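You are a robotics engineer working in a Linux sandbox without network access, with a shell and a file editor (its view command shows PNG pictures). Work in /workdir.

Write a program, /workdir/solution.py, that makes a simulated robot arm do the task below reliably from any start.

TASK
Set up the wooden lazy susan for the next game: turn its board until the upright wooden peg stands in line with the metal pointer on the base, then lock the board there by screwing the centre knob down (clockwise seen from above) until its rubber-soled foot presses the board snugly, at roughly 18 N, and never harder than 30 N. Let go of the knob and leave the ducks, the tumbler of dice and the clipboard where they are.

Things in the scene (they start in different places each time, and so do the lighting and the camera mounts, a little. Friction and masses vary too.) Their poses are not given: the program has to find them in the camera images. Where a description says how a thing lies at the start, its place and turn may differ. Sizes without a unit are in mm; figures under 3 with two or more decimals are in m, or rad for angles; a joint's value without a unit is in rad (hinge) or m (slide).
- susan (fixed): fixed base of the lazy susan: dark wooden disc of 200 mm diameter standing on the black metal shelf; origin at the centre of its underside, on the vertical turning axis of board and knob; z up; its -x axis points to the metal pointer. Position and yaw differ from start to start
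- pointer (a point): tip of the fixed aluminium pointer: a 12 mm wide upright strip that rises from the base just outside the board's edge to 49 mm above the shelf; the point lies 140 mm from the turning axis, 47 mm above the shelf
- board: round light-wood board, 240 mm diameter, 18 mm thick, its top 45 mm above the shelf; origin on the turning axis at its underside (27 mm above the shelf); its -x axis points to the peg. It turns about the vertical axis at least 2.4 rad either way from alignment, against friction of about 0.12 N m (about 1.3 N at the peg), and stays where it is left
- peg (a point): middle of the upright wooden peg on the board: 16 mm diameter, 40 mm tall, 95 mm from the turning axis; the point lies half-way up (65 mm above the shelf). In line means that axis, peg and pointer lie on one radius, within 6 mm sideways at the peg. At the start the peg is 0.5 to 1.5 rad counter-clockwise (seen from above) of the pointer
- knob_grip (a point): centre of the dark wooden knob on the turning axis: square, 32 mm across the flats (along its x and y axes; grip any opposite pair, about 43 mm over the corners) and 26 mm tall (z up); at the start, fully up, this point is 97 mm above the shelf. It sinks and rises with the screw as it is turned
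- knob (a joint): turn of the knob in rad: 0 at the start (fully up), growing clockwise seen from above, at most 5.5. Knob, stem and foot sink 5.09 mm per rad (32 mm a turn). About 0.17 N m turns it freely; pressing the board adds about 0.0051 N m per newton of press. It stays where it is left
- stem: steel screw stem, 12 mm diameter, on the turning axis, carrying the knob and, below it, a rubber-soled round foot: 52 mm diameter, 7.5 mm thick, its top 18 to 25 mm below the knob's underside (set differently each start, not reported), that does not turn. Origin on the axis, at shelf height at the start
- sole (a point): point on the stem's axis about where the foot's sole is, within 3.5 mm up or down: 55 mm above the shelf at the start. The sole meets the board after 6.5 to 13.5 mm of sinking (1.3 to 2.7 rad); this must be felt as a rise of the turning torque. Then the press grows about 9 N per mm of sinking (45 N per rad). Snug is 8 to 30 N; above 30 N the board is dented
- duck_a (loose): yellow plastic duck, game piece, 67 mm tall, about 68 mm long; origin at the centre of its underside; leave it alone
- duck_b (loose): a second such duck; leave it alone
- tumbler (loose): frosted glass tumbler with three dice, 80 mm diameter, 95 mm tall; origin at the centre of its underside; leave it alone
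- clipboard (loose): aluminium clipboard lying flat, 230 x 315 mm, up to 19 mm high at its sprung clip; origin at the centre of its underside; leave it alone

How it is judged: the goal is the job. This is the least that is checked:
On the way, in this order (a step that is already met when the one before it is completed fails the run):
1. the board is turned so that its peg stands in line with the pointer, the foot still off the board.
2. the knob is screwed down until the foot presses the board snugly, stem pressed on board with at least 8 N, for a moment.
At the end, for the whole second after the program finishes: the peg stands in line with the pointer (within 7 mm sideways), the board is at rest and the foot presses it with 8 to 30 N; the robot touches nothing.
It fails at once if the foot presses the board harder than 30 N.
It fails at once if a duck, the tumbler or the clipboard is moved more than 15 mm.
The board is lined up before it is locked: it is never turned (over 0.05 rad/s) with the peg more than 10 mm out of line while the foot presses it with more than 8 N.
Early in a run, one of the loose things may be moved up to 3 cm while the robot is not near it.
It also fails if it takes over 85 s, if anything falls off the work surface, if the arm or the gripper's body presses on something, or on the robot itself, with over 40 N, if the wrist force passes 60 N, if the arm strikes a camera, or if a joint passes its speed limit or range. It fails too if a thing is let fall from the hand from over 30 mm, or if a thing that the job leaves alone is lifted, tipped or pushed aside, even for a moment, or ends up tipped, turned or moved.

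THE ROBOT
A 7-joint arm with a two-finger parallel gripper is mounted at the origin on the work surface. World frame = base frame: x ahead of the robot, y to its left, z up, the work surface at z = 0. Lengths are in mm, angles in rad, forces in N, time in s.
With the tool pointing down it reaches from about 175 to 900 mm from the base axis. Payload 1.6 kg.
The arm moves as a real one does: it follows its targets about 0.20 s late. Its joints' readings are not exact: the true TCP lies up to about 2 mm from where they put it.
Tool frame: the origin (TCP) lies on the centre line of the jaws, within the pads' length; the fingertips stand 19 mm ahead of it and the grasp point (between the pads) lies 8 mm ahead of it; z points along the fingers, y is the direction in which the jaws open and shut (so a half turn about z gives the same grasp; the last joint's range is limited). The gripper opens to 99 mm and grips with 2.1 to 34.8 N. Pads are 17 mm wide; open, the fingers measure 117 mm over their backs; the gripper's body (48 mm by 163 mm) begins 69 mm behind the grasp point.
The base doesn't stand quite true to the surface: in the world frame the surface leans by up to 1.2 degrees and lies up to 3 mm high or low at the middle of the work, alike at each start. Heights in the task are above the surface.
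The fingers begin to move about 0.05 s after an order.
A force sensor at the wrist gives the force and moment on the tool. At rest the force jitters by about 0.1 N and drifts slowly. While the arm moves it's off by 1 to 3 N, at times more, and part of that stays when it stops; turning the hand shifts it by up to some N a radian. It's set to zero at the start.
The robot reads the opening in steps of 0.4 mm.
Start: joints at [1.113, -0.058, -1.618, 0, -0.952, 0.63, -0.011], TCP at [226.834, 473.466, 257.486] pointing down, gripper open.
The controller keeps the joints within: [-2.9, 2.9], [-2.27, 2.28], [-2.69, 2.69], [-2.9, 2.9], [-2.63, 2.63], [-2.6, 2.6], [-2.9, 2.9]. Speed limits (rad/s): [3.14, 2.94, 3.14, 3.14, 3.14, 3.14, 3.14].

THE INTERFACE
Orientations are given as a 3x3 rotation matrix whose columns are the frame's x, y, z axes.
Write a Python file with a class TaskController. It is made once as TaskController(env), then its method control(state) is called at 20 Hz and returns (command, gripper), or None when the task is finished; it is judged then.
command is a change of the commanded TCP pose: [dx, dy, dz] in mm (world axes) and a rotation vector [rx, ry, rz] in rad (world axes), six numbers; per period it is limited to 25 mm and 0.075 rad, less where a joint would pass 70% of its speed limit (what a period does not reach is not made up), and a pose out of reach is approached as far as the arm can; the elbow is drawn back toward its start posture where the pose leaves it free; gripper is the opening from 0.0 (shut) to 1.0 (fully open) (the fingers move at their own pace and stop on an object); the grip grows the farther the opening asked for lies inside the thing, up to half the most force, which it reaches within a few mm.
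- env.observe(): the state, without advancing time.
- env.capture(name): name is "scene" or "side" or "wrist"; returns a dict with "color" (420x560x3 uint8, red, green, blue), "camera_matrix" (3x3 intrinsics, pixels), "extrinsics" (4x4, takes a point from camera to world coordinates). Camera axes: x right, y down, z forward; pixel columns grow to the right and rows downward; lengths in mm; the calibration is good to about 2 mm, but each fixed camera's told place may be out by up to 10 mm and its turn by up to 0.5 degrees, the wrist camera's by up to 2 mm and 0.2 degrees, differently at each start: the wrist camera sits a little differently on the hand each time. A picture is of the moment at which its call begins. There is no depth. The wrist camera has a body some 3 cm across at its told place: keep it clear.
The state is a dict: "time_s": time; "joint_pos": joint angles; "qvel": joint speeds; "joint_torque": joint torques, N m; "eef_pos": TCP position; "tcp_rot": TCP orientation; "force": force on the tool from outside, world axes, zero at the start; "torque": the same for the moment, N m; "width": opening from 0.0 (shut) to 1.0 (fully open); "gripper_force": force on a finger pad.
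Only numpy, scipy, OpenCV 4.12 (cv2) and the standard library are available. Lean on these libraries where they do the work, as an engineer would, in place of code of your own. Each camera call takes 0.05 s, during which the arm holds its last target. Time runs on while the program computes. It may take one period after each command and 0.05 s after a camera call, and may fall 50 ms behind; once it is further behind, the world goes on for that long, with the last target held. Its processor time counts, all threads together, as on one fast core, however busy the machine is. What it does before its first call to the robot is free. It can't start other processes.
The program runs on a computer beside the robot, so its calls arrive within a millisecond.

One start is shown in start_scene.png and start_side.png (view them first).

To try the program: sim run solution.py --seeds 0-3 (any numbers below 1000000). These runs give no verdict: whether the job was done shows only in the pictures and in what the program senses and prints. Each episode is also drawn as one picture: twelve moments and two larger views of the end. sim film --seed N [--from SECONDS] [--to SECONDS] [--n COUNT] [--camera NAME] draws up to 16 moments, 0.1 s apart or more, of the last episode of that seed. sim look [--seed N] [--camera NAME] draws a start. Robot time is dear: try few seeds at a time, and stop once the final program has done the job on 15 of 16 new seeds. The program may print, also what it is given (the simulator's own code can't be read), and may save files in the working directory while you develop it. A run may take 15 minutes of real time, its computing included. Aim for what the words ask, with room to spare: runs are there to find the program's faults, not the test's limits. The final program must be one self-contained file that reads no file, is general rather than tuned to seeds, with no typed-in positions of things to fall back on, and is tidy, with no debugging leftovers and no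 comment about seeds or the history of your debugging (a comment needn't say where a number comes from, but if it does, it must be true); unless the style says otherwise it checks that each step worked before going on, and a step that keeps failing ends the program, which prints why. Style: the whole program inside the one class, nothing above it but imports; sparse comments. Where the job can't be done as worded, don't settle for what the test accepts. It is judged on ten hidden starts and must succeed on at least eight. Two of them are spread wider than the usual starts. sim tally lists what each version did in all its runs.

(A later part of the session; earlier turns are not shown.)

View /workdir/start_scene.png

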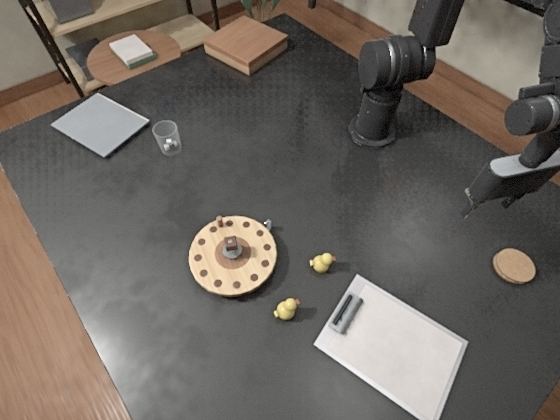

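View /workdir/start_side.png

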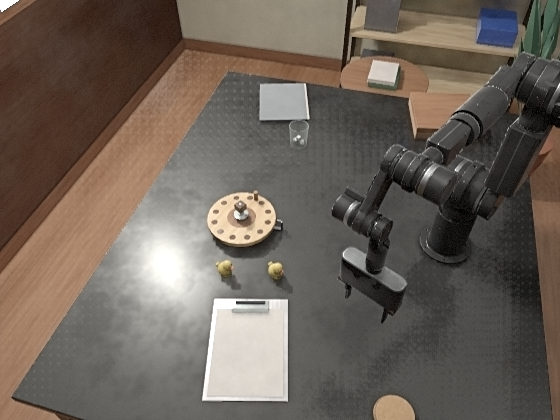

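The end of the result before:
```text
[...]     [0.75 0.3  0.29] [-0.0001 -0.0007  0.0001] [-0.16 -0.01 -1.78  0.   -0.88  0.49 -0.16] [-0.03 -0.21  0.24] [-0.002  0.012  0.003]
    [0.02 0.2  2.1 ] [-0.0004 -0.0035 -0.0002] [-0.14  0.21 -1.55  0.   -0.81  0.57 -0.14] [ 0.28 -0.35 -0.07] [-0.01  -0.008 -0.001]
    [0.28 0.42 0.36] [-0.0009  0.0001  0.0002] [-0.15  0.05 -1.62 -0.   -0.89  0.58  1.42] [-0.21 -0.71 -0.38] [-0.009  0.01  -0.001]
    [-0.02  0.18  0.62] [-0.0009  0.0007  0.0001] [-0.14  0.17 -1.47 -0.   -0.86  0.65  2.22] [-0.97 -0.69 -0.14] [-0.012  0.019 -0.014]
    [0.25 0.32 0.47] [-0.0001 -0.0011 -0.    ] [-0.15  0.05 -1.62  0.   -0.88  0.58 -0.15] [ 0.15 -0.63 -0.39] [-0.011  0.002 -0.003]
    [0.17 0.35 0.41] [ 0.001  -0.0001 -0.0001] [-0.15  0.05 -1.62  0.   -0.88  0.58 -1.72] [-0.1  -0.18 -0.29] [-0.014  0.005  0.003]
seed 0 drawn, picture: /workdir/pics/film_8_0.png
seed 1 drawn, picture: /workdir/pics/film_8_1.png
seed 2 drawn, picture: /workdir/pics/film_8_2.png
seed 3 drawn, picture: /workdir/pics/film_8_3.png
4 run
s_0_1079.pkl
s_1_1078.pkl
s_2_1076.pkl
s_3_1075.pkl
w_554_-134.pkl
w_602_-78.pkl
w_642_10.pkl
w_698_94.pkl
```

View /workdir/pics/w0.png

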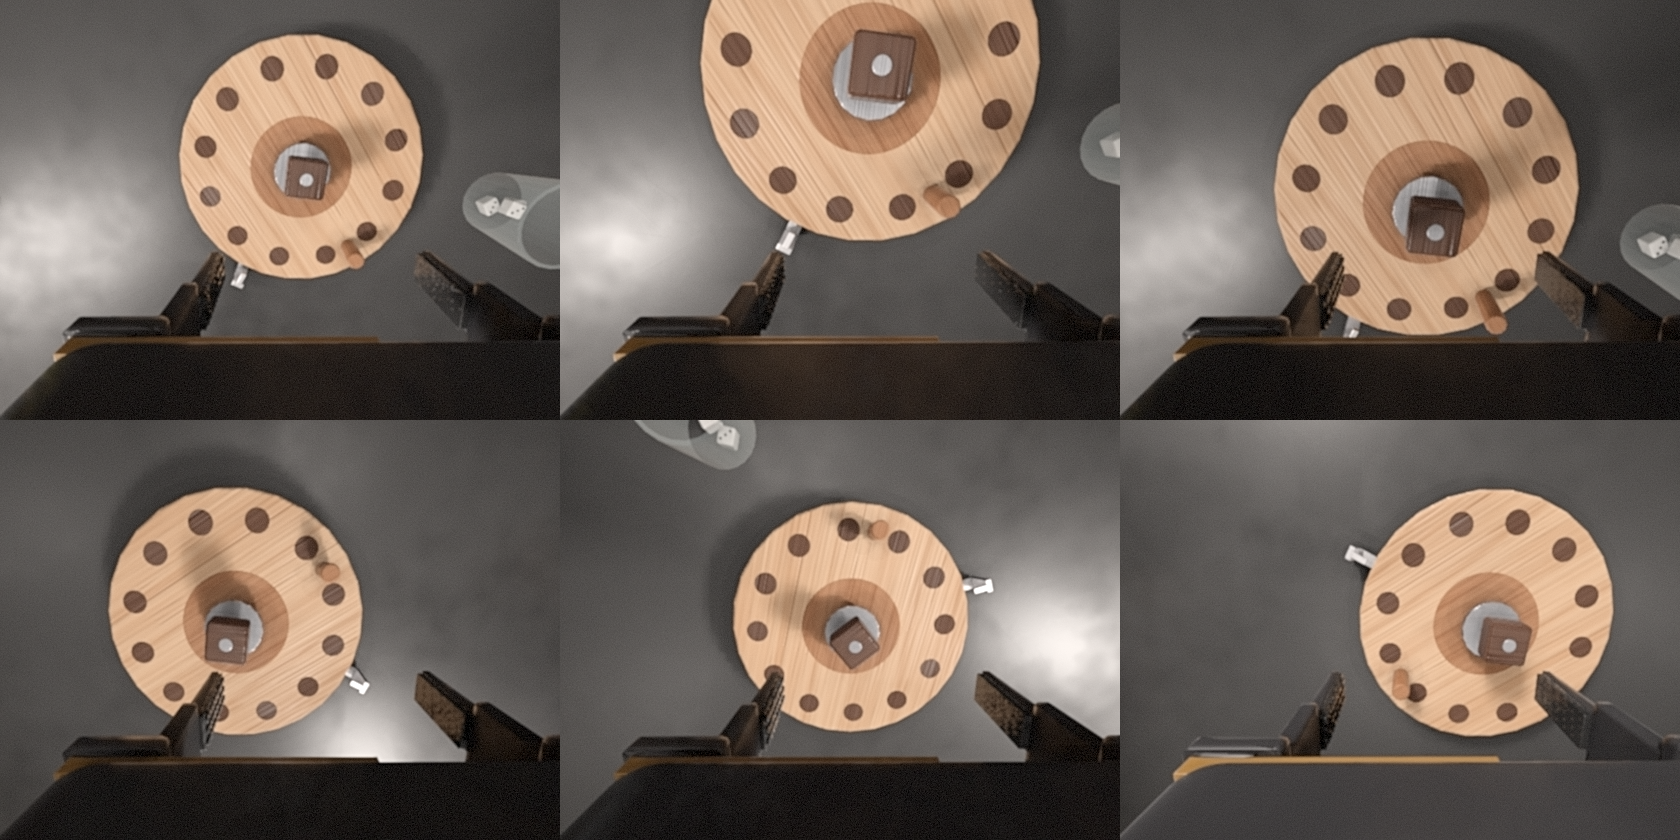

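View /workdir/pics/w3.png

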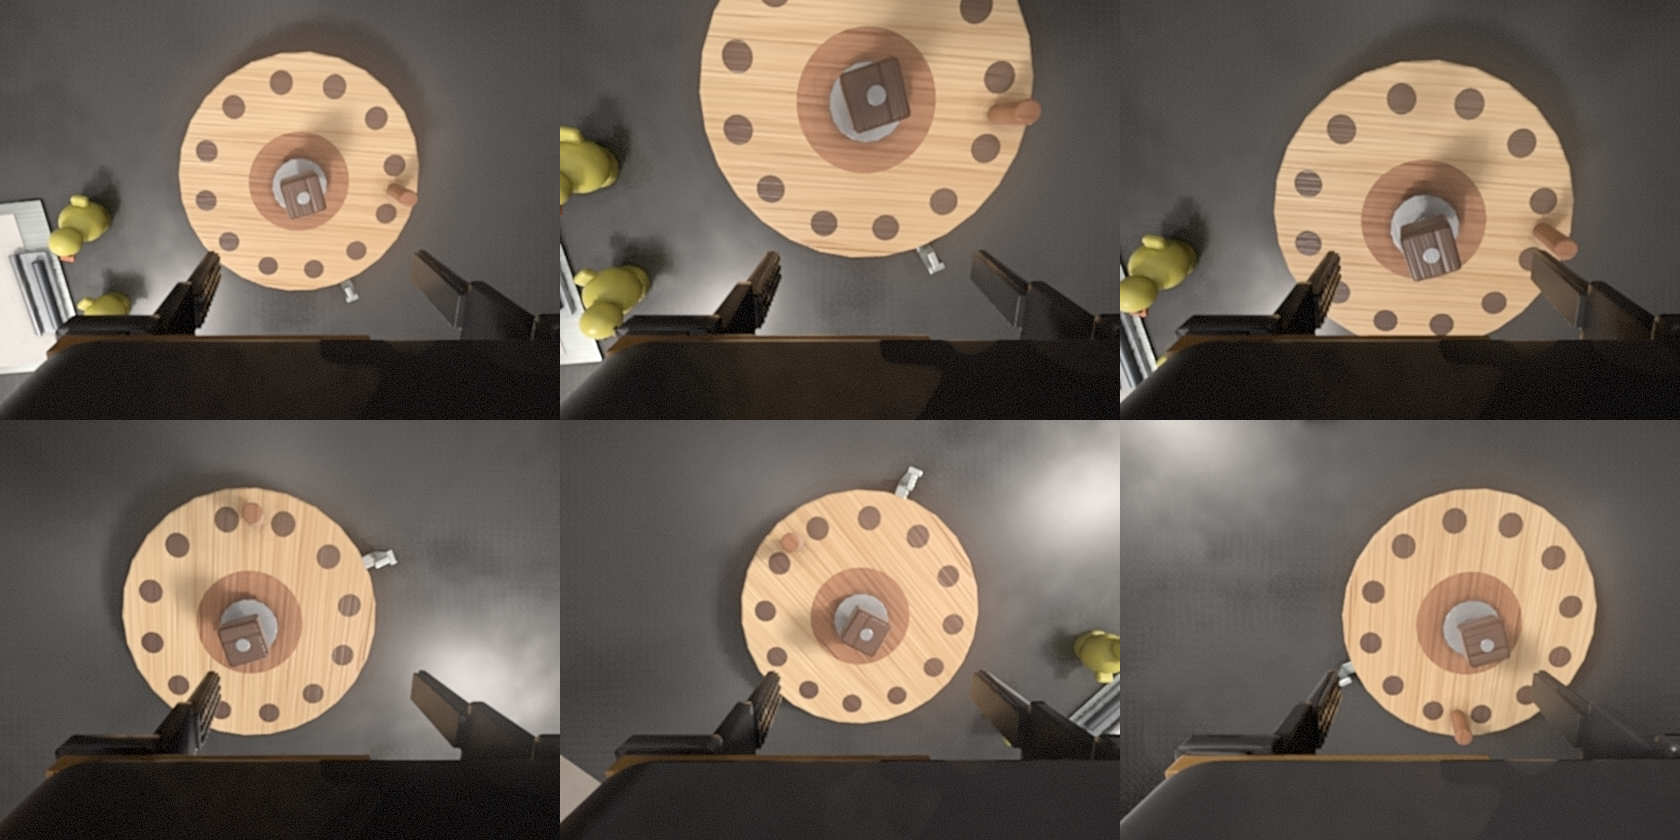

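```bash
cd /workdir; cat > v.py <<'E'
import numpy as np, cv2, pickle, glob, time
from scipy.optimize import least_squares
from scipy.spatial.transform import Rotation as Rot
np.set_printoptions(precision=3,suppress=True,linewidth=160)
def proj(c,P,E=None):
    E=c['extrinsics'] if E is None else E
    q=(P-E[:3,3])@E[:3,:3]@c['camera_matrix'].T
    return q[...,:2]/q[...,2:]
def samp(c,P,E=None):
    return cv2.remap(c['color'],proj(c,P,E).astype('f4'),None,cv2.INTER_LINEAR).astype('f4')
def dots(c,cen):
    g=np.arange(-150,151.)
    X,Y=np.meshgrid(g,g)
    im=samp(c,np.stack([X+cen[0],Y+cen[1],X*0+45],-1))
    v=np.log(im[...,1]+8)
    r=np.hypot(*np.mgrid[-15:16,-15:16])
    t=np.clip(r-10.5,0,1).astype('f4')
    s=cv2.matchTemplate(v,t,cv2.TM_CCOEFF_NORMED)
    pk=(s==cv2.dilate(s,np.ones((15,15))))&(s>.75)
    pk[[0,-1]]=0;pk[:,[0,-1]]=0
    out=[]
    for i,j in zip(*np.nonzero(pk)):
        a,b,cc=s[i,j-1:j+2];dx=.5*(a-cc)/(a-2*b+cc)
        a,b,cc=s[i-1:i+2,j];dy=.5*(a-cc)/(a-2*b+cc)
        out.append([cen[0]+j+dx-135,cen[1]+i+dy-135,45,s[i,j]])
    return np.array(out),im
if __name__=='__main__':
 rows=[]
 for f in sorted(glob.glob('d/w_*')):
    d=pickle.load(open(f,'rb'));obs=[]
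    for c,st in d['w']:
        D,im=dots(c,d['c'])
        fit=least_squares(lambda x:np.hypot(*(D[:,:2]-x[:2]).T)-x[2],[*d['c'],95],loss='cauchy').x
        e=np.hypot(*(D[:,:2]-fit[:2]).T)-fit[2]; D=D[abs(e)<4]
        a=np.arctan2(*(D[:,:2]-fit[:2]).T[::-1]); ph=np.angle(np.exp(12j*a).sum())/12
        print(len(e),len(D),fit,round(ph,4),D[:,3].min().round(2))
        if not obs: ph0=ph;c0=fit
        obs.append((c,proj(c,D[:,:3]),np.round((a-ph0)/(np.pi/6))))
    def ext(c,x):
        M=np.eye(4);M[:3,:3]=Rot.from_rotvec(x[9:12]).as_matrix();M[:3,3]=x[6:9];return c['extrinsics']@M
    def res(x):
        R=Rot.from_rotvec([x[3],x[4],0]).as_matrix();o=[]
        for c,uv,k in obs:
            a=x[5]+k*np.pi/6
            P=np.c_[np.cos(a),np.sin(a),0*a]*x[12]@R.T+x[:3]
            o.append((proj(c,P,ext(c,x))-uv).ravel()/.3)
        return np.r_[np.concatenate(o),x[6:9]/1.2,x[9:12]/.002]
    r=least_squares(res,np.r_[c0[:2],45,0,0,ph0,np.zeros(6),95],loss='soft_l1');x=r.x
    print(f,x[:3],x[3:6]*57.3,x[6:9],x[9:12]*57.3,x[12],'rms',np.std(r.fun)*.3)
    R=Rot.from_rotvec([x[3],x[4],0]).as_matrix()
    row=[]
    for c,st in d['w'][:6]:
        A,Rr=np.meshgrid(np.pi+np.linspace(-.8,.8,280),np.arange(105,160,.4))
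        row.append(samp(c,np.stack([Rr*np.cos(A),Rr*np.sin(A),A*0+2],-1)@R.T+x[:3],ext(c,x)))
    rows.append(np.hstack(row))
 cv2.imwrite('pics/r.png',np.vstack(rows)[...,::-1])
E
python3 v.py
```

View /workdir/pics/r.png

```text
12 12 [ 563.213 -133.246   95.243] -0.2275 0.88
8 8 [ 563.394 -133.622   95.372] -0.2276 0.93
11 11 [ 563.221 -133.269   95.229] -0.2279 0.87
11 11 [ 567.127 -131.947   95.383] -0.2263 0.87
11 11 [ 568.602 -133.427   95.289] -0.226 0.88
12 12 [ 563.268 -133.391   95.297] -0.2277 0.88
11 11 [ 564.687 -137.203   95.351] -0.2272 0.86
d/w_554_-134.pkl [ 565.619 -134.29    45.175] [ -0.181  -0.449 -12.85 ] [ 0.33  -2.44  -0.283] [ 0.012  0.164 -0.125] 95.12987804075514 rms 0.19053666546265094
12 12 [596.53  -81.855  95.247] 0.0044 0.91
9 9 [596.816 -82.246  95.459] 0.0045 0.91
9 9 [596.492 -81.867  95.242] 0.0051 0.95
11 11 [599.792 -81.88   95.406] 0.0059 0.91
11 11 [600.311 -83.341  95.283] 0.006 0.92
12 12 [596.626 -82.033  95.319] 0.0044 0.92
11 11 [596.714 -85.157  95.427] 0.0047 0.91
d/w_602_-78.pkl [597.835 -83.257  45.881] [-0.176 -0.528  0.476] [ 0.918 -1.292 -0.234] [ 0.005  0.123 -0.158] 95.02259962614409 rms 0.0915928192421902
12 12 [643.364  -5.29   95.069] 0.0999 0.76
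8 8 [643.369  -5.499  95.186] 0.0997 0.8
10 10 [643.424  -5.039  94.985] 0.0999 0.77
11 11 [647.09   -3.322  95.134] 0.1017 0.83
11 11 [648.741  -4.532  95.084] 0.1012 0.82
12 12 [643.419  -5.4    95.149] 0.1001 0.79
10 10 [645.492  -9.001  95.248] 0.0996 0.84
d/w_642_10.pkl [646.09   -5.785  44.862] [-0.203 -0.426  6.028] [ 0.942 -2.892 -0.285] [-0.032 -0.011 -0.266] 94.99924553762568 rms 0.13825746808756517
12 12 [693.108  96.653  95.19 ] 0.1863 0.85
8 8 [693.433  96.524  95.493] 0.1869 0.86
9 9 [693.03   96.822  95.185] 0.1853 0.83
11 11 [698.438  96.289  95.4  ] 0.1873 0.84
12 12 [699.109  93.652  95.268] 0.188 0.85
12 12 [693.179  96.644  95.311] 0.1867 0.84
11 11 [692.767  91.401  95.437] 0.1868 0.83
d/w_698_94.pkl [695.118  94.063  45.735] [-0.239 -0.569 10.845] [ 2.697 -2.153 -0.281] [-0.003  0.035 -0.121] 94.9745015408909 rms 0.19173725211421422
[ WARN:0@0.909] global loadsave.cpp:1063 imwrite_ Unsupported depth image for selected encoder is fallbacked to CV_8U.
```

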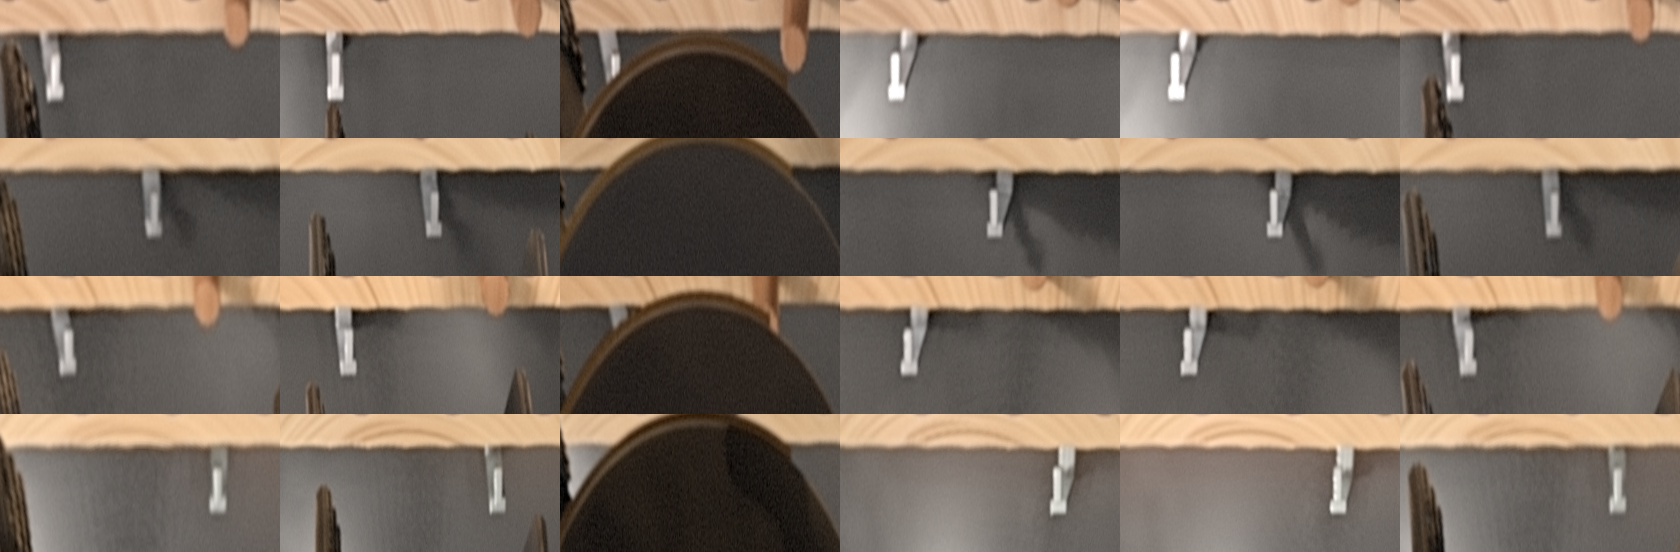

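```bash
cd /workdir; cat > solution.py <<'E'
import cv2
import numpy as np
from scipy.ndimage import gaussian_filter1d
from scipy.optimize import least_squares
from scipy.spatial.transform import Rotation


class TaskController:
    """Lines the lazy susan's peg up with its pointer, then screws the knob snug."""

    DT = 0.05
    BOARD_TOP = 45.0
    RING = 95.0              # radius of the peg and of the twelve dark dots
    SLOT = np.pi / 6         # dot spacing; the peg stands midway between two dots
    KNOB_TOP = 110.0
    PITCH = 5.09             # mm per rad, and also mN m of torque per N of press
    PRESS = 18.0
    CLEAR = 160.0            # TCP height at which the fingertips pass over the knob
    MAX_OPENING = 99.0
    FINGER_ROW = 245         # the hand fills the wrist picture below this row

    class Failure(Exception):
        pass

    def __init__(self, env):
        self.env = env
        self.state = env.observe()
        self.pos = np.array(self.state["eef_pos"], float)
        self.rot = np.array(self.state["tcp_rot"], float)
        self.opening = self.MAX_OPENING
        self.cam_offset = np.zeros(3)
        self.origin = np.zeros(3)
        self.tilt = np.eye(3)
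        self.mount = np.eye(4)
        self.views = []
        self.phases = []
        self.steps = self.run()

    def control(self, state):
        self.state = state
        return next(self.steps, None)

    def run(self):
        try:
            peg, pointer, knob = yield from self.survey()
            yield from self.line_up(peg, pointer)
            yield from self.lock(knob)
        except self.Failure as why:
            print("Stopped:", why)
            yield from self.let_go()

    # ---- geometry

    @staticmethod
    def wrap(angle, period=2 * np.pi):
        return (angle + period / 2) % period - period / 2

    def point(self, radius, angle, height, side=0.0):
        """World point from polar coordinates about the axis and height above the shelf."""
        c, s = np.cos(angle), np.sin(angle)
        local = np.broadcast_arrays(radius * c - side * s, radius * s + side * c,
                                    height - self.BOARD_TOP)
        return np.stack(local, -1) @ self.tilt.T + self.origin

    def hand(self, yaw):
        c, s = np.cos(yaw), np.sin(yaw)
        return self.tilt @ np.array([[c, s, 0], [s, -c, 0], [0, 0, -1.0]])

    def yaw_of(self, rot):
        x = self.tilt.T @ rot[:, 0]
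        return np.arctan2(x[1], x[0])

    def neutral_yaw(self):
        """Hand yaw over the susan that leaves the last joint in mid range."""
        return np.arctan2(self.origin[1], self.origin[0]) + np.pi

    def nearest_yaw(self, yaw, wanted, period):
        return wanted + self.wrap(yaw - wanted, period)

    # ---- vision

    @staticmethod
    def project(shot, points, mount):
        pose = shot["extrinsics"] @ mount
        q = (points - pose[:3, 3]) @ pose[:3, :3] @ shot["camera_matrix"].T
        return q[..., :2] / np.maximum(q[..., 2:], 1e-6)

    def sample(self, shot, points, mount):
        uv = self.project(shot, points, mount).astype(np.float32)
        return cv2.remap(shot["color"].astype(np.float32), uv, None, cv2.INTER_LINEAR)

    def sample_wrist(self, shot, points):
        """Colours at a grid of world points, NaN where the picture does not show them."""
        u, v = np.moveaxis(self.project(shot, points, self.mount), -1, 0)
        colours = self.sample(shot, points, self.mount)
        colours[(u < 1) | (u > shot["color"].shape[1] - 2) | (v < 1) | (v > self.FINGER_ROW)] = np.nan
        return colours

    @staticmethod
    def mean_of_seen(scores):
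        scores = np.array(scores)
        return np.nansum(scores, 0) / np.maximum(np.isfinite(scores).sum(0), 1)

    def find_board(self):
        """Rough board centre: a warm-coloured disc in the fixed cameras' top-down views."""
        xs, ys = np.arange(50, 1050, 4.0), np.arange(-650, 650, 4.0)
        grid = np.stack(np.broadcast_arrays(xs, ys[:, None], self.BOARD_TOP), -1)
        r = 4 * np.hypot(*np.mgrid[-36:37, -36:37])
        disc = ((r < 120) - 0.5 * (r < 48)).astype(np.float32)
        total = 0
        for name in ("scene", "side"):
            image = self.sample(self.env.capture(name), grid, np.eye(4))
            total = total + cv2.matchTemplate(image[..., 0] - image[..., 2], disc, cv2.TM_CCOEFF_NORMED)
        _, score, _, (i, j) = cv2.minMaxLoc(total / 2)
        return np.array([xs[i + 36], ys[j + 36], self.BOARD_TOP]) if score > 0.45 else None

    def find_dots(self, shot):
        """Pixels and angles of the board's dots, or None if too few are seen."""
        span = np.arange(-150, 151.0)
        image = self.sample(shot, self.point(span, 0.0, self.BOARD_TOP, span[:, None]), self.mount)
        dot = np.clip(np.hypot(*np.mgrid[-15:16, -15:16]) - 10.5, 0, 1).astype(np.float32)
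        score = cv2.matchTemplate(np.log(image[..., 1] + 8), dot, cv2.TM_CCOEFF_NORMED)
        peaks = (score == cv2.dilate(score, np.ones((15, 15)))) & (score > 0.65)
        rows, cols = np.array(np.nonzero(peaks[1:-1, 1:-1])) + 1
        if len(rows) < 6:
            return None
        top = score[rows, cols]
        xy = np.c_[cols, rows] - 135.0
        for k, (dr, dc) in enumerate(((0, 1), (1, 0))):
            before, after = score[rows - dr, cols - dc], score[rows + dr, cols + dc]
            xy[:, k] += 0.5 * (before - after) / (before + after - 2 * top - 1e-9)
        dots = xy[:, 0] + 1j * xy[:, 1]
        centres = (span[110:-110] + 1j * span[110:-110, None]).ravel()
        votes = np.exp(-((abs(dots - centres[:, None]) - self.RING) / 3) ** 2).sum(1)
        spokes = dots - centres[votes.argmax()]
        on_ring = abs(abs(spokes) - self.RING) < 4
        angles = np.angle(spokes)
        phase = np.angle(np.exp(12j * angles[on_ring]).sum()) / 12
        off = self.wrap(angles - phase, self.SLOT)
        good = on_ring & (abs(off) < 0.04)
        if good.sum() < 6:
            return None
        points = self.point(xy[good, 0], 0.0, self.BOARD_TOP, xy[good, 1])
        return self.project(shot, points, self.mount), (angles - off)[good]

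    def fit_views(self):
        """Fit the axis, its lean, the camera's mounting error and each view's board angle."""
        def apply(x):
            self.origin = x[:3].copy()
            self.tilt = Rotation.from_rotvec([x[3], x[4], 0]).as_matrix()
            self.mount[:3, 3] = x[5:8]
            self.mount[:3, :3] = Rotation.from_rotvec(x[8:11]).as_matrix()
            self.phases = [view[2][0] + turn for view, turn in zip(self.views, x[11:])]

        def residuals(x):
            apply(x)
            errors = [self.project(shot, self.point(self.RING, angles + turn, self.BOARD_TOP), self.mount) - uv
                      for (shot, uv, angles), turn in zip(self.views, x[11:])]
            return np.r_[np.concatenate(errors).ravel() / 0.3, x[3:5] / 0.02, x[5:8] / 1.5, x[8:11] / 0.003]

        start = np.r_[self.origin, np.zeros(8 + len(self.views))]
        fit = least_squares(residuals, start, loss="soft_l1", x_scale="jac", max_nfev=40)
        apply(fit.x)
        if np.median(abs(fit.fun)) > 3:
            raise self.Failure("the wrist camera's views of the board disagree")

    def find_peg(self, shots):
        """Angle of the gap between dots that the reddish peg fills."""
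        angles = self.phases[-1] + self.SLOT * (np.arange(12) + 0.5)
        height, side = np.mgrid[50:66:5, -4:5:2].reshape(2, -1)
        scores = []
        for shot in shots:
            colours = self.sample_wrist(shot, self.point(self.RING, angles[:, None], height, side)).mean(1) + 4
            redness = np.log(colours[:, 0] / colours[:, 1])
            scores.append(redness - np.nanmedian(redness))
        scores = self.mean_of_seen(scores)
        if scores.max() < 0.04:
            raise self.Failure("cannot see the peg")
        return angles[scores.argmax()]

    def find_pointer(self, shots, low, high):
        """Angle between low and high of the strip that stands out on both its sides, or None."""
        step = 0.002
        angles = np.arange(low, high, step)
        radii = np.arange(128, 143.0)[:, None]
        scores = []
        for shot in shots:
            grey = self.sample_wrist(shot, self.point(radii, angles, 48.0)).mean((0, 2))
            grey = gaussian_filter1d(np.log(grey + 20), 6)
            left, right = grey - np.roll(grey, 36), grey - np.roll(grey, -36)
            score = np.maximum(np.minimum(left, right), -0.5 * np.maximum(left, right))
            score[:36] = score[-36:] = 0
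            scores.append(score)
        score = self.mean_of_seen(scores)
        best = score.argmax()
        if score[best] < 0.06:
            return None
        near = slice(max(best - 25, 0), best + 26)
        return np.average(angles[near], weights=np.maximum(score[near] - 0.4 * score[best], 0))

    def find_knob(self, shots):
        """Angle of a flat of the knob: the turn of a square that best follows its top's edges."""
        angles = np.arange(180) * np.pi / 360
        flats = (angles + np.pi / 2 * np.arange(4)[:, None]).reshape(-1, 1)
        along = np.arange(-12, 13.0)
        scores = []
        for shot in shots:
            inner, outer = (np.log(self.sample_wrist(shot, self.point(r, flats, self.KNOB_TOP - 1, along)) + 10)
                            for r in (14.5, 17.5))
            scores.append(np.linalg.norm((outer - inner).mean(1), axis=1).reshape(4, -1).mean(0))
        return angles[gaussian_filter1d(self.mean_of_seen(scores), 6, mode="wrap").argmax()]

    # ---- motion

    def step(self, pos, rot):
        command = np.r_[pos - self.pos, Rotation.from_matrix(rot @ self.rot.T).as_rotvec()]
        self.pos, self.rot = pos, rot
        return command, self.opening / self.MAX_OPENING

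    def hold(self, seconds):
        """Stand still; returns the mean force and moment over the later half of the wait."""
        readings = []
        for _ in range(round(seconds / self.DT)):
            yield self.step(self.pos, self.rot)
            readings.append(np.r_[self.state["force"], self.state["torque"]])
        return np.mean(readings[len(readings) // 2:], 0)

    def follow(self, path, seconds, max_force):
        """Ease along path(0..1) -> (position, yaw), stopping on an unexpected force."""
        force = np.array(self.state["force"])
        for u in np.linspace(0, np.pi, max(round(seconds / self.DT), 8) + 1)[1:]:
            if np.linalg.norm(self.state["force"] - force) > max_force:
                raise self.Failure("the hand met an unexpected force")
            pos, yaw = path((1 - np.cos(u)) / 2)
            yield self.step(pos, self.hand(yaw))

    def move(self, pos, yaw, speed=250.0, max_force=20.0):
        start, neutral = self.pos, self.neutral_yaw()
        yaw0, yaw1 = (self.nearest_yaw(a, neutral, 2 * np.pi) for a in (self.yaw_of(self.rot), yaw))
        seconds = max(np.linalg.norm(pos - start) / speed, abs(yaw1 - yaw0) / 0.9)
        yield from self.follow(lambda u: (start + u * (pos - start), yaw0 + u * (yaw1 - yaw0)), seconds, max_force)

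    def settle(self, pos):
        """Take out the arm's standing error; returns the offset the target needed."""
        yield from self.hold(0.5)
        for _ in range(4):
            error = pos - self.state["eef_pos"]
            if np.linalg.norm(error) < 0.5:
                break
            yield self.step(self.pos + 0.8 * np.clip(error, -15, 15), self.rot)
            yield from self.hold(0.4)
        if np.linalg.norm(pos - self.state["eef_pos"]) > 3:
            raise self.Failure("the arm does not reach its target")
        return self.pos - pos

    def width(self):
        return self.state["width"] * self.MAX_OPENING

    def grasp(self, radius, angle, height, yaw, size, squeeze):
        """Come down on a part and grip it; returns whether the jaws hold something of its size."""
        self.opening = size + 26
        above, target = self.point(radius, angle, self.CLEAR), self.point(radius, angle, height)
        yield from self.move(above, yaw)
        yield from self.hold(0.2)
        yield from self.move(target, yaw, speed=70.0, max_force=10.0)
        yield from self.settle(target)
        self.unloaded = yield from self.hold(0.3)
        for self.opening in np.r_[np.linspace(self.opening, size + 3, 5), np.linspace(size + 3, size - squeeze, 10)]:
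            yield self.step(self.pos, self.rot)
        yield from self.hold(0.3)
        return abs(self.width() - size) < 2.5 and self.state["gripper_force"] > 1.5

    def let_go(self):
        self.opening = min(self.width() + 26, self.MAX_OPENING)
        yield from self.hold(0.6)
        rise = max(self.CLEAR - self.BOARD_TOP + self.origin[2] - self.pos[2], 0)
        for share in np.diff(1 - np.cos(np.linspace(0, np.pi, 17))) / 2:
            yield self.step(self.pos + share * rise * self.tilt[:, 2], self.rot)

    def look(self, radius, angle, height, yaw):
        """Put the wrist camera over a point, take a picture and refit the board."""
        self.opening = self.MAX_OPENING
        pos = self.point(radius, angle, height) - self.hand(yaw) @ (self.cam_offset * [1, 1, 0])
        yield from self.move(pos, yaw)
        for _ in range(3):
            yield from self.hold(0.6)
            shot = self.env.capture("wrist")
            dots = self.find_dots(shot)
            if dots is not None:
                self.views.append((shot, *dots))
                self.fit_views()
                return shot
        raise self.Failure("the wrist camera cannot make out the board")

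    # ---- the job

    def survey(self):
        """Returns the angles of the peg, the pointer and a flat of the knob."""
        for _ in range(3):
            centre = self.find_board()
            if centre is not None:
                break
            yield from self.hold(0.3)
        else:
            raise self.Failure("cannot find the lazy susan")
        self.origin = centre
        camera = self.env.capture("wrist")["extrinsics"][:3, 3]
        self.cam_offset = self.rot.T @ (camera - self.pos)
        shots = []
        for turn in (1.3, 0.0, -1.3):
            shots.append((yield from self.look(0.0, 0.0, 230.0, self.neutral_yaw() + turn)))
        peg = self.find_peg(shots)
        pointer = self.find_pointer(shots, peg - 2.4, peg - 0.1)
        if pointer is None:
            raise self.Failure("cannot see the pointer")
        knob = self.find_knob(shots)
        peg, pointer = yield from self.inspect(pointer, shots)
        return peg, pointer, knob

    def inspect(self, pointer, earlier=()):
        """Peg and pointer angles from close by, with the camera in the pointer's radial plane."""
        yaw = self.nearest_yaw(pointer, self.neutral_yaw(), np.pi)
        for radius in (55.0, 75.0):
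            shot = yield from self.look(radius, pointer, 190.0, yaw)
            seen = self.find_pointer([shot], pointer - 0.2, pointer + 0.2)
            if seen is not None and abs(seen - pointer) < 0.05:
                return self.find_peg([shot, *earlier]), seen
        return self.find_peg([shot, *earlier]), pointer

    def line_up(self, peg, pointer):
        for _ in range(3):
            turn = self.wrap(pointer - peg)
            yaw = self.nearest_yaw(peg, self.neutral_yaw() - turn / 2, np.pi)
            if (yield from self.grasp(self.RING, peg, 78.0, yaw, 16.0, 2.0)):
                offset = self.pos - self.point(self.RING, peg, 78.0)
                yield from self.follow(
                    lambda u: (self.point(self.RING, peg + u * turn, 78.0) + offset, yaw + u * turn),
                    0.6 + abs(turn) / 0.6, 25.0)
                yield from self.settle(self.point(self.RING, pointer, 78.0))
            yield from self.let_go()
            peg, pointer = yield from self.inspect(pointer)
            error = self.RING * self.wrap(peg - pointer)
            print(f"Peg is {error:.1f} mm out of line")
            if abs(error) < 2.0:
                return
        if abs(error) > 4.0:
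            raise self.Failure("the peg does not come in line with the pointer")

    def lock(self, knob):
        yaw = self.nearest_yaw(knob, self.neutral_yaw() + 1.45, np.pi / 2)
        if not (yield from self.grasp(0.0, 0.0, 103.0, yaw, 32.0, 12.0)):
            raise self.Failure("cannot grip the knob")
        yield from self.screw(yaw)
        yield from self.let_go()

    def screw(self, yaw):
        axis = self.tilt[:, 2]
        pos, sent, turns, torques = self.pos, 0.0, [], []
        while sent < 3.2:
            force = self.state["force"] - self.unloaded[:3]
            turn = sent + self.wrap(yaw - sent - self.yaw_of(self.state["tcp_rot"]))
            turns.append(turn)
            torques.append((self.state["torque"] - self.unloaded[3:]) @ axis - 1e-3 * self.PITCH * -force @ axis)
            t, q = np.array(turns), np.array(torques)
            if turn > 1.1:
                free = np.median(q[(t > turn - 0.9) & (t < turn - 0.45)])
                if q[-4:].mean() - free > 0.07:
                    break
            sent += 0.35 * self.DT
            pos = pos + np.clip(0.015 * force, -0.1, 0.1)
            yield self.step(pos - self.PITCH * sent * axis, self.hand(yaw - sent))
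        yield from self.hold(1.0)
E
cat > off.py <<'E'
import numpy as np,pickle,glob,cv2,time
from solution import TaskController as T
class Env:
    def observe(s): return d['log'][0]
    def capture(s,n): return d[n]
ims=[]
for f in sorted(glob.glob('d/w_*')):
    d=pickle.load(open(f,'rb'));t=T(Env());t0=time.time();t.origin=t.find_board();print(t.origin,time.time()-t0)
    shots=[d['w'][i][0] for i in (0,3,4,6)]
    for s in shots:
        t0=time.time();t.views.append((s,*t.find_dots(s)));t.fit_views();print(' ',t.origin.round(2),round(time.time()-t0,3))
    peg=t.find_peg(shots)
    print(peg,[round(t.find_peg([s]),3) for s in shots[1:3]],t.find_pointer(shots,peg-2.4,peg-.1),[t.find_pointer([s],peg-2.4,peg-.1) for s in shots])
    k=t.find_knob(shots);print(k,[round(t.find_knob([s]),3) for s in shots])
    g=np.arange(-30,30,.25)
    row=[t.sample(s,t.point(g,k,109.,g[:,None]),t.mount) for s in shots[:3]]+[t.sample(s,t.point(95+g,peg,85.,g[:,None]),t.mount) for s in shots[:3]]
    for r in row[:3]: cv2.rectangle(r,(56,56),(184,184),(0,255,0))
    for r in row[3:]: cv2.circle(r,(120,120),32,(0,255,0))
    ims.append(np.hstack(row))
cv2.imwrite('pics/r.png',np.vstack(ims)[...,::-1].astype('u1'))
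E
python3 off.py
```

View /workdir/pics/r.png

```text
[ 554. -126.   45.] 0.01056361198425293
  [ 563.1  -133.18   45.89] 0.019
  [ 565.53 -134.39   45.72] 0.019
  [ 565.59 -134.32   45.66] 0.018
  [ 565.58 -134.32   45.67] 0.023
3.701915937373851 [np.float64(3.702), np.float64(3.702)] 2.6498832932892222 [None, None, np.float64(2.6598543096257754), np.float64(2.64435784941447)]
1.4486232791552935 [np.float64(1.449), np.float64(0.0), np.float64(0.0), np.float64(0.0)]
[598. -82.  45.] 0.008340120315551758
  [596.36 -81.76  46.06] 0.015
  [597.75 -83.34  46.03] 0.018
  [597.82 -83.27  45.97] 0.021
  [597.82 -83.27  45.98] 0.024
4.457963263970525 [np.float64(4.458), np.float64(4.458)] 3.2228324339200842 [None, np.float64(3.227011753545145), np.float64(3.2255575303968893), np.float64(3.210433471081143)]
1.0995574287564276 [np.float64(1.1), np.float64(1.108), np.float64(1.1), np.float64(0.0)]
[646.  14.  45.] 0.0069103240966796875
  [643.22  -5.06  45.23] 0.016
  [646.01  -5.93  45.  ] 0.021
  [646.07  -5.83  45.  ] 0.018
  [646.06  -5.86  44.99] 0.023
3.5062133551416874 [np.float64(3.506), np.float64(3.506)] 2.7256362491955204 [None, None, np.float64(2.74018354453734), np.float64(2.707348858342011)]
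0.4537856055185257 [np.float64(0.454), np.float64(0.436), np.float64(0.471), np.float64(0.0)]
[694.  94.  45.] 0.008078813552856445
  [692.84  96.93  45.87] 0.016
  [695.1   94.    45.73] 0.021
  [695.13  94.03  45.66] 0.023
  [695.14  94.03  45.67] 0.026
4.639363677975877 [np.float64(4.639), np.float64(4.639)] 3.592225088354597 [None, np.float64(3.5925171714793693), np.float64(3.59193373689243), None]
0.2879793265790644 [np.float64(0.288), np.float64(0.0), np.float64(0.288), np.float64(0.0)]
```

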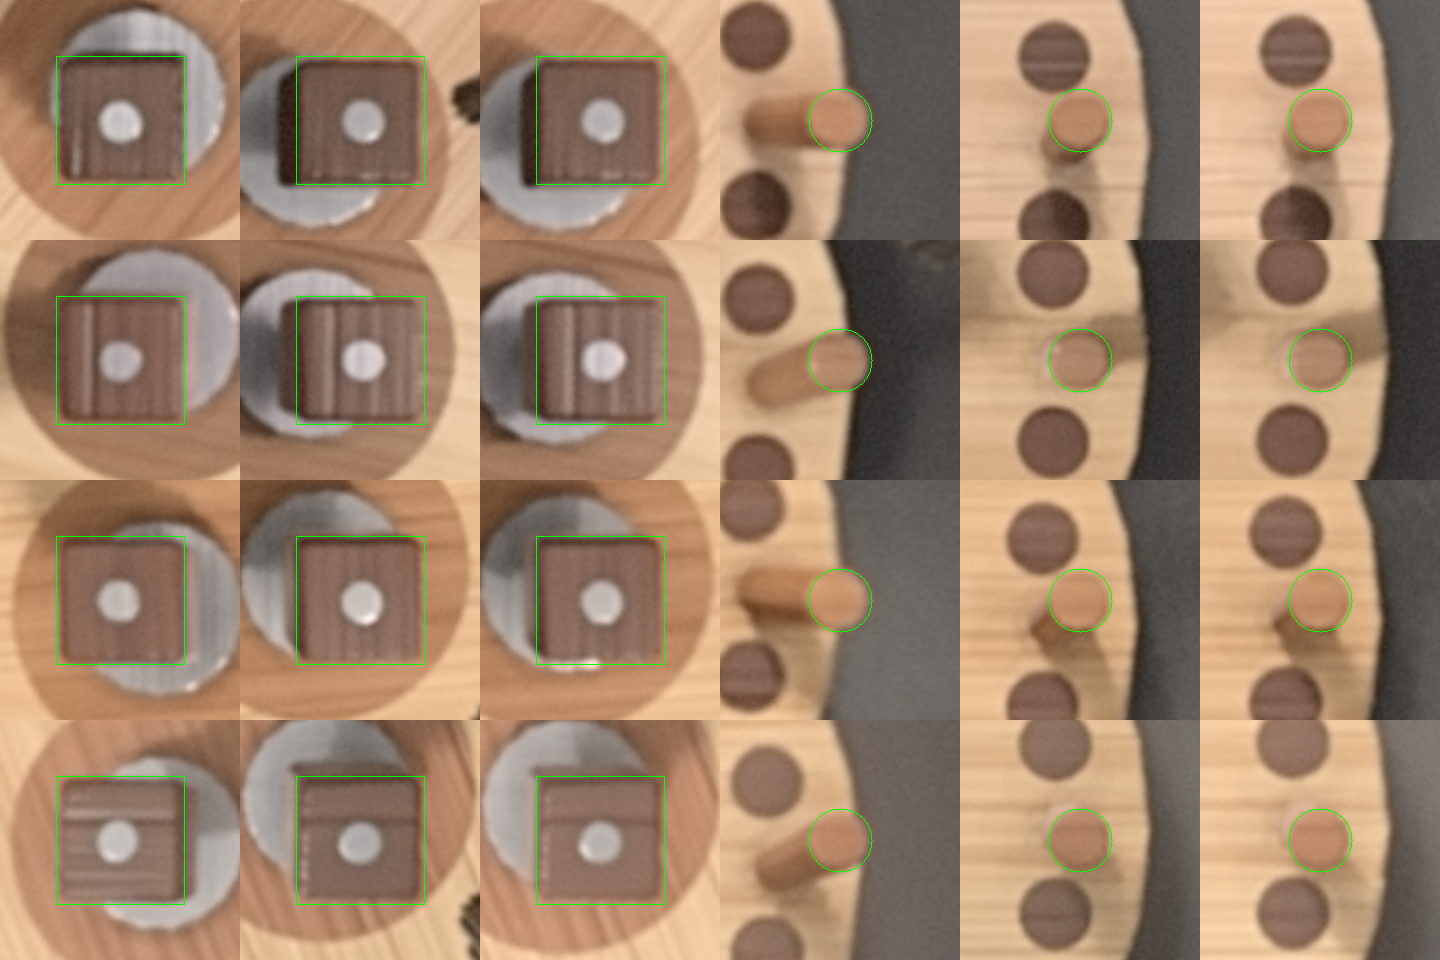

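```bash
cd /workdir; cat > wrap.txt <<'E'


import pickle, os
_Base = TaskController
class TaskController(_Base):
    def __init__(s, env):
        s.log=[]; s.tag='survey'; s.extra=[]
        super().__init__(env)
    def screw(s,*a):
        s.tag='screw'; r=yield from super().screw(*a); s.tag='after'; return r
    def line_up(s,*a):
        s.tag='line'; r=yield from super().line_up(*a); s.tag='lock'; return r
    def control(s, st):
        r=super().control(st)
        s.log.append((s.tag,st,s.pos,s.rot,s.opening))
        if r is None:
            fin={n:s.env.capture(n) for n in ('wrist',)}
            name='/workdir/d/r_%d_%d.pkl'%tuple(s.origin[:2])
            pickle.dump(dict(log=s.log,views=s.views,origin=s.origin,tilt=s.tilt,mount=s.mount,unl=getattr(s,'unloaded',None),fin=fin,phases=s.phases),open(name,'wb'))
            print(name)
        return r
E
cat > plot.py <<'E'
import sys,pickle,numpy as np,cv2
def panel(xs,ys,title,W=560,H=200):
    im=np.full((H,W,3),255,'u1');xs=np.array(xs);ys=np.array(ys).reshape(len(xs),-1)
    lo,hi=ys.min(),ys.max()+1e-9
    st=10**np.floor(np.log10(hi-lo));st=st/2 if (hi-lo)/st<4 else st
    Y=lambda y:H-10-(y-lo)/(hi-lo)*(H-30);X=lambda x:45+(x-xs.min())/(np.ptp(xs)+1e-9)*(W-50)
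    for g in np.arange(np.ceil(lo/st)*st,hi,st):
        cv2.line(im,(45,int(Y(g))),(W,int(Y(g))),(220,)*3);cv2.putText(im,'%.3g'%round(g,5),(0,int(Y(g))),0,.35,0)
    sx=.5 if np.ptp(xs)<5 else 2
    for g in np.arange(np.ceil(xs.min()/sx)*sx,xs.max(),sx):
        cv2.line(im,(int(X(g)),15),(int(X(g)),H),(220,)*3);cv2.putText(im,'%.3g'%g,(int(X(g)),H-1),0,.35,0)
    for k in range(ys.shape[1]): cv2.polylines(im,[np.c_[X(xs),Y(ys[:,k])].astype('i4')],False,[(0,0,255),(0,150,0),(255,0,0),(0,0,0)][k],1,cv2.LINE_AA)
    cv2.putText(im,title,(50,12),0,.45,0);return im
if __name__=='__main__':
  cols=[]
  for f in sys.argv[1:]:
    d=pickle.load(open(f,'rb'));L=[l for l in d['log'] if l[0]=='screw'];A=[l for l in d['log'] if l[0]!='survey']
    g=lambda L,k:np.array([l[1][k] for l in L])
    R=g(L,'tcp_rot');yaw=np.unwrap(np.arctan2(R[:,1,0],R[:,0,0]));turn=yaw[0]-yaw
    F=g(L,'force')-d['unl'][:3];T=g(L,'torque')-d['unl'][3:];t=g(L,'time_s');ax=d['tilt'][:,2]
    P=(g(L,'eef_pos')-d['origin'])@d['tilt'];P[:,2]+=5.09*turn-58
    cols.append(np.vstack([panel(turn,np.c_[T@ax,T@ax+.00509*F@ax],f+' Tz, comp'),panel(t,F,'F'),panel(t,P,'pos'),panel(t,np.c_[g(L,'width')*99-32,g(L,'gripper_force')/10],'w-32, grip/10'),panel(g(A,'time_s'),np.c_[g(A,'force'),g(A,'gripper_force')],'all F, grip')]))
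  cv2.imwrite('pics/p.png',np.hstack(cols))
E
cat solution.py wrap.txt > dev.py; sim run dev.py --seeds 0-2; python3 plot.py d/r_*
```

View /workdir/pics/p.png

```text
seed 0: ran (37.75 s)
  peaks (forces smoothed over 0.04 s; joint_speed as a share of its limit): {'wrist_N': 5.62, 'joint_speed': 0.5}
  printed:
    Peg is 0.5 mm out of line
    /workdir/d/r_565_-134.pkl
seed 1: ran (34.15 s)
  peaks (forces smoothed over 0.04 s; joint_speed as a share of its limit): {'wrist_N': 5.8, 'joint_speed': 0.49}
  printed:
    Peg is 0.3 mm out of line
    /workdir/d/r_695_93.pkl
seed 2: ran (36.2 s)
  peaks (forces smoothed over 0.04 s; joint_speed as a share of its limit): {'wrist_N': 5.91, 'joint_speed': 0.49}
  printed:
    Peg is 0.1 mm out of line
    /workdir/d/r_646_-5.pkl
seed 0 drawn, picture: /workdir/pics/film_11_0.png
seed 1 drawn, picture: /workdir/pics/film_11_1.png
seed 2 drawn, picture: /workdir/pics/film_11_2.png
3 run
```

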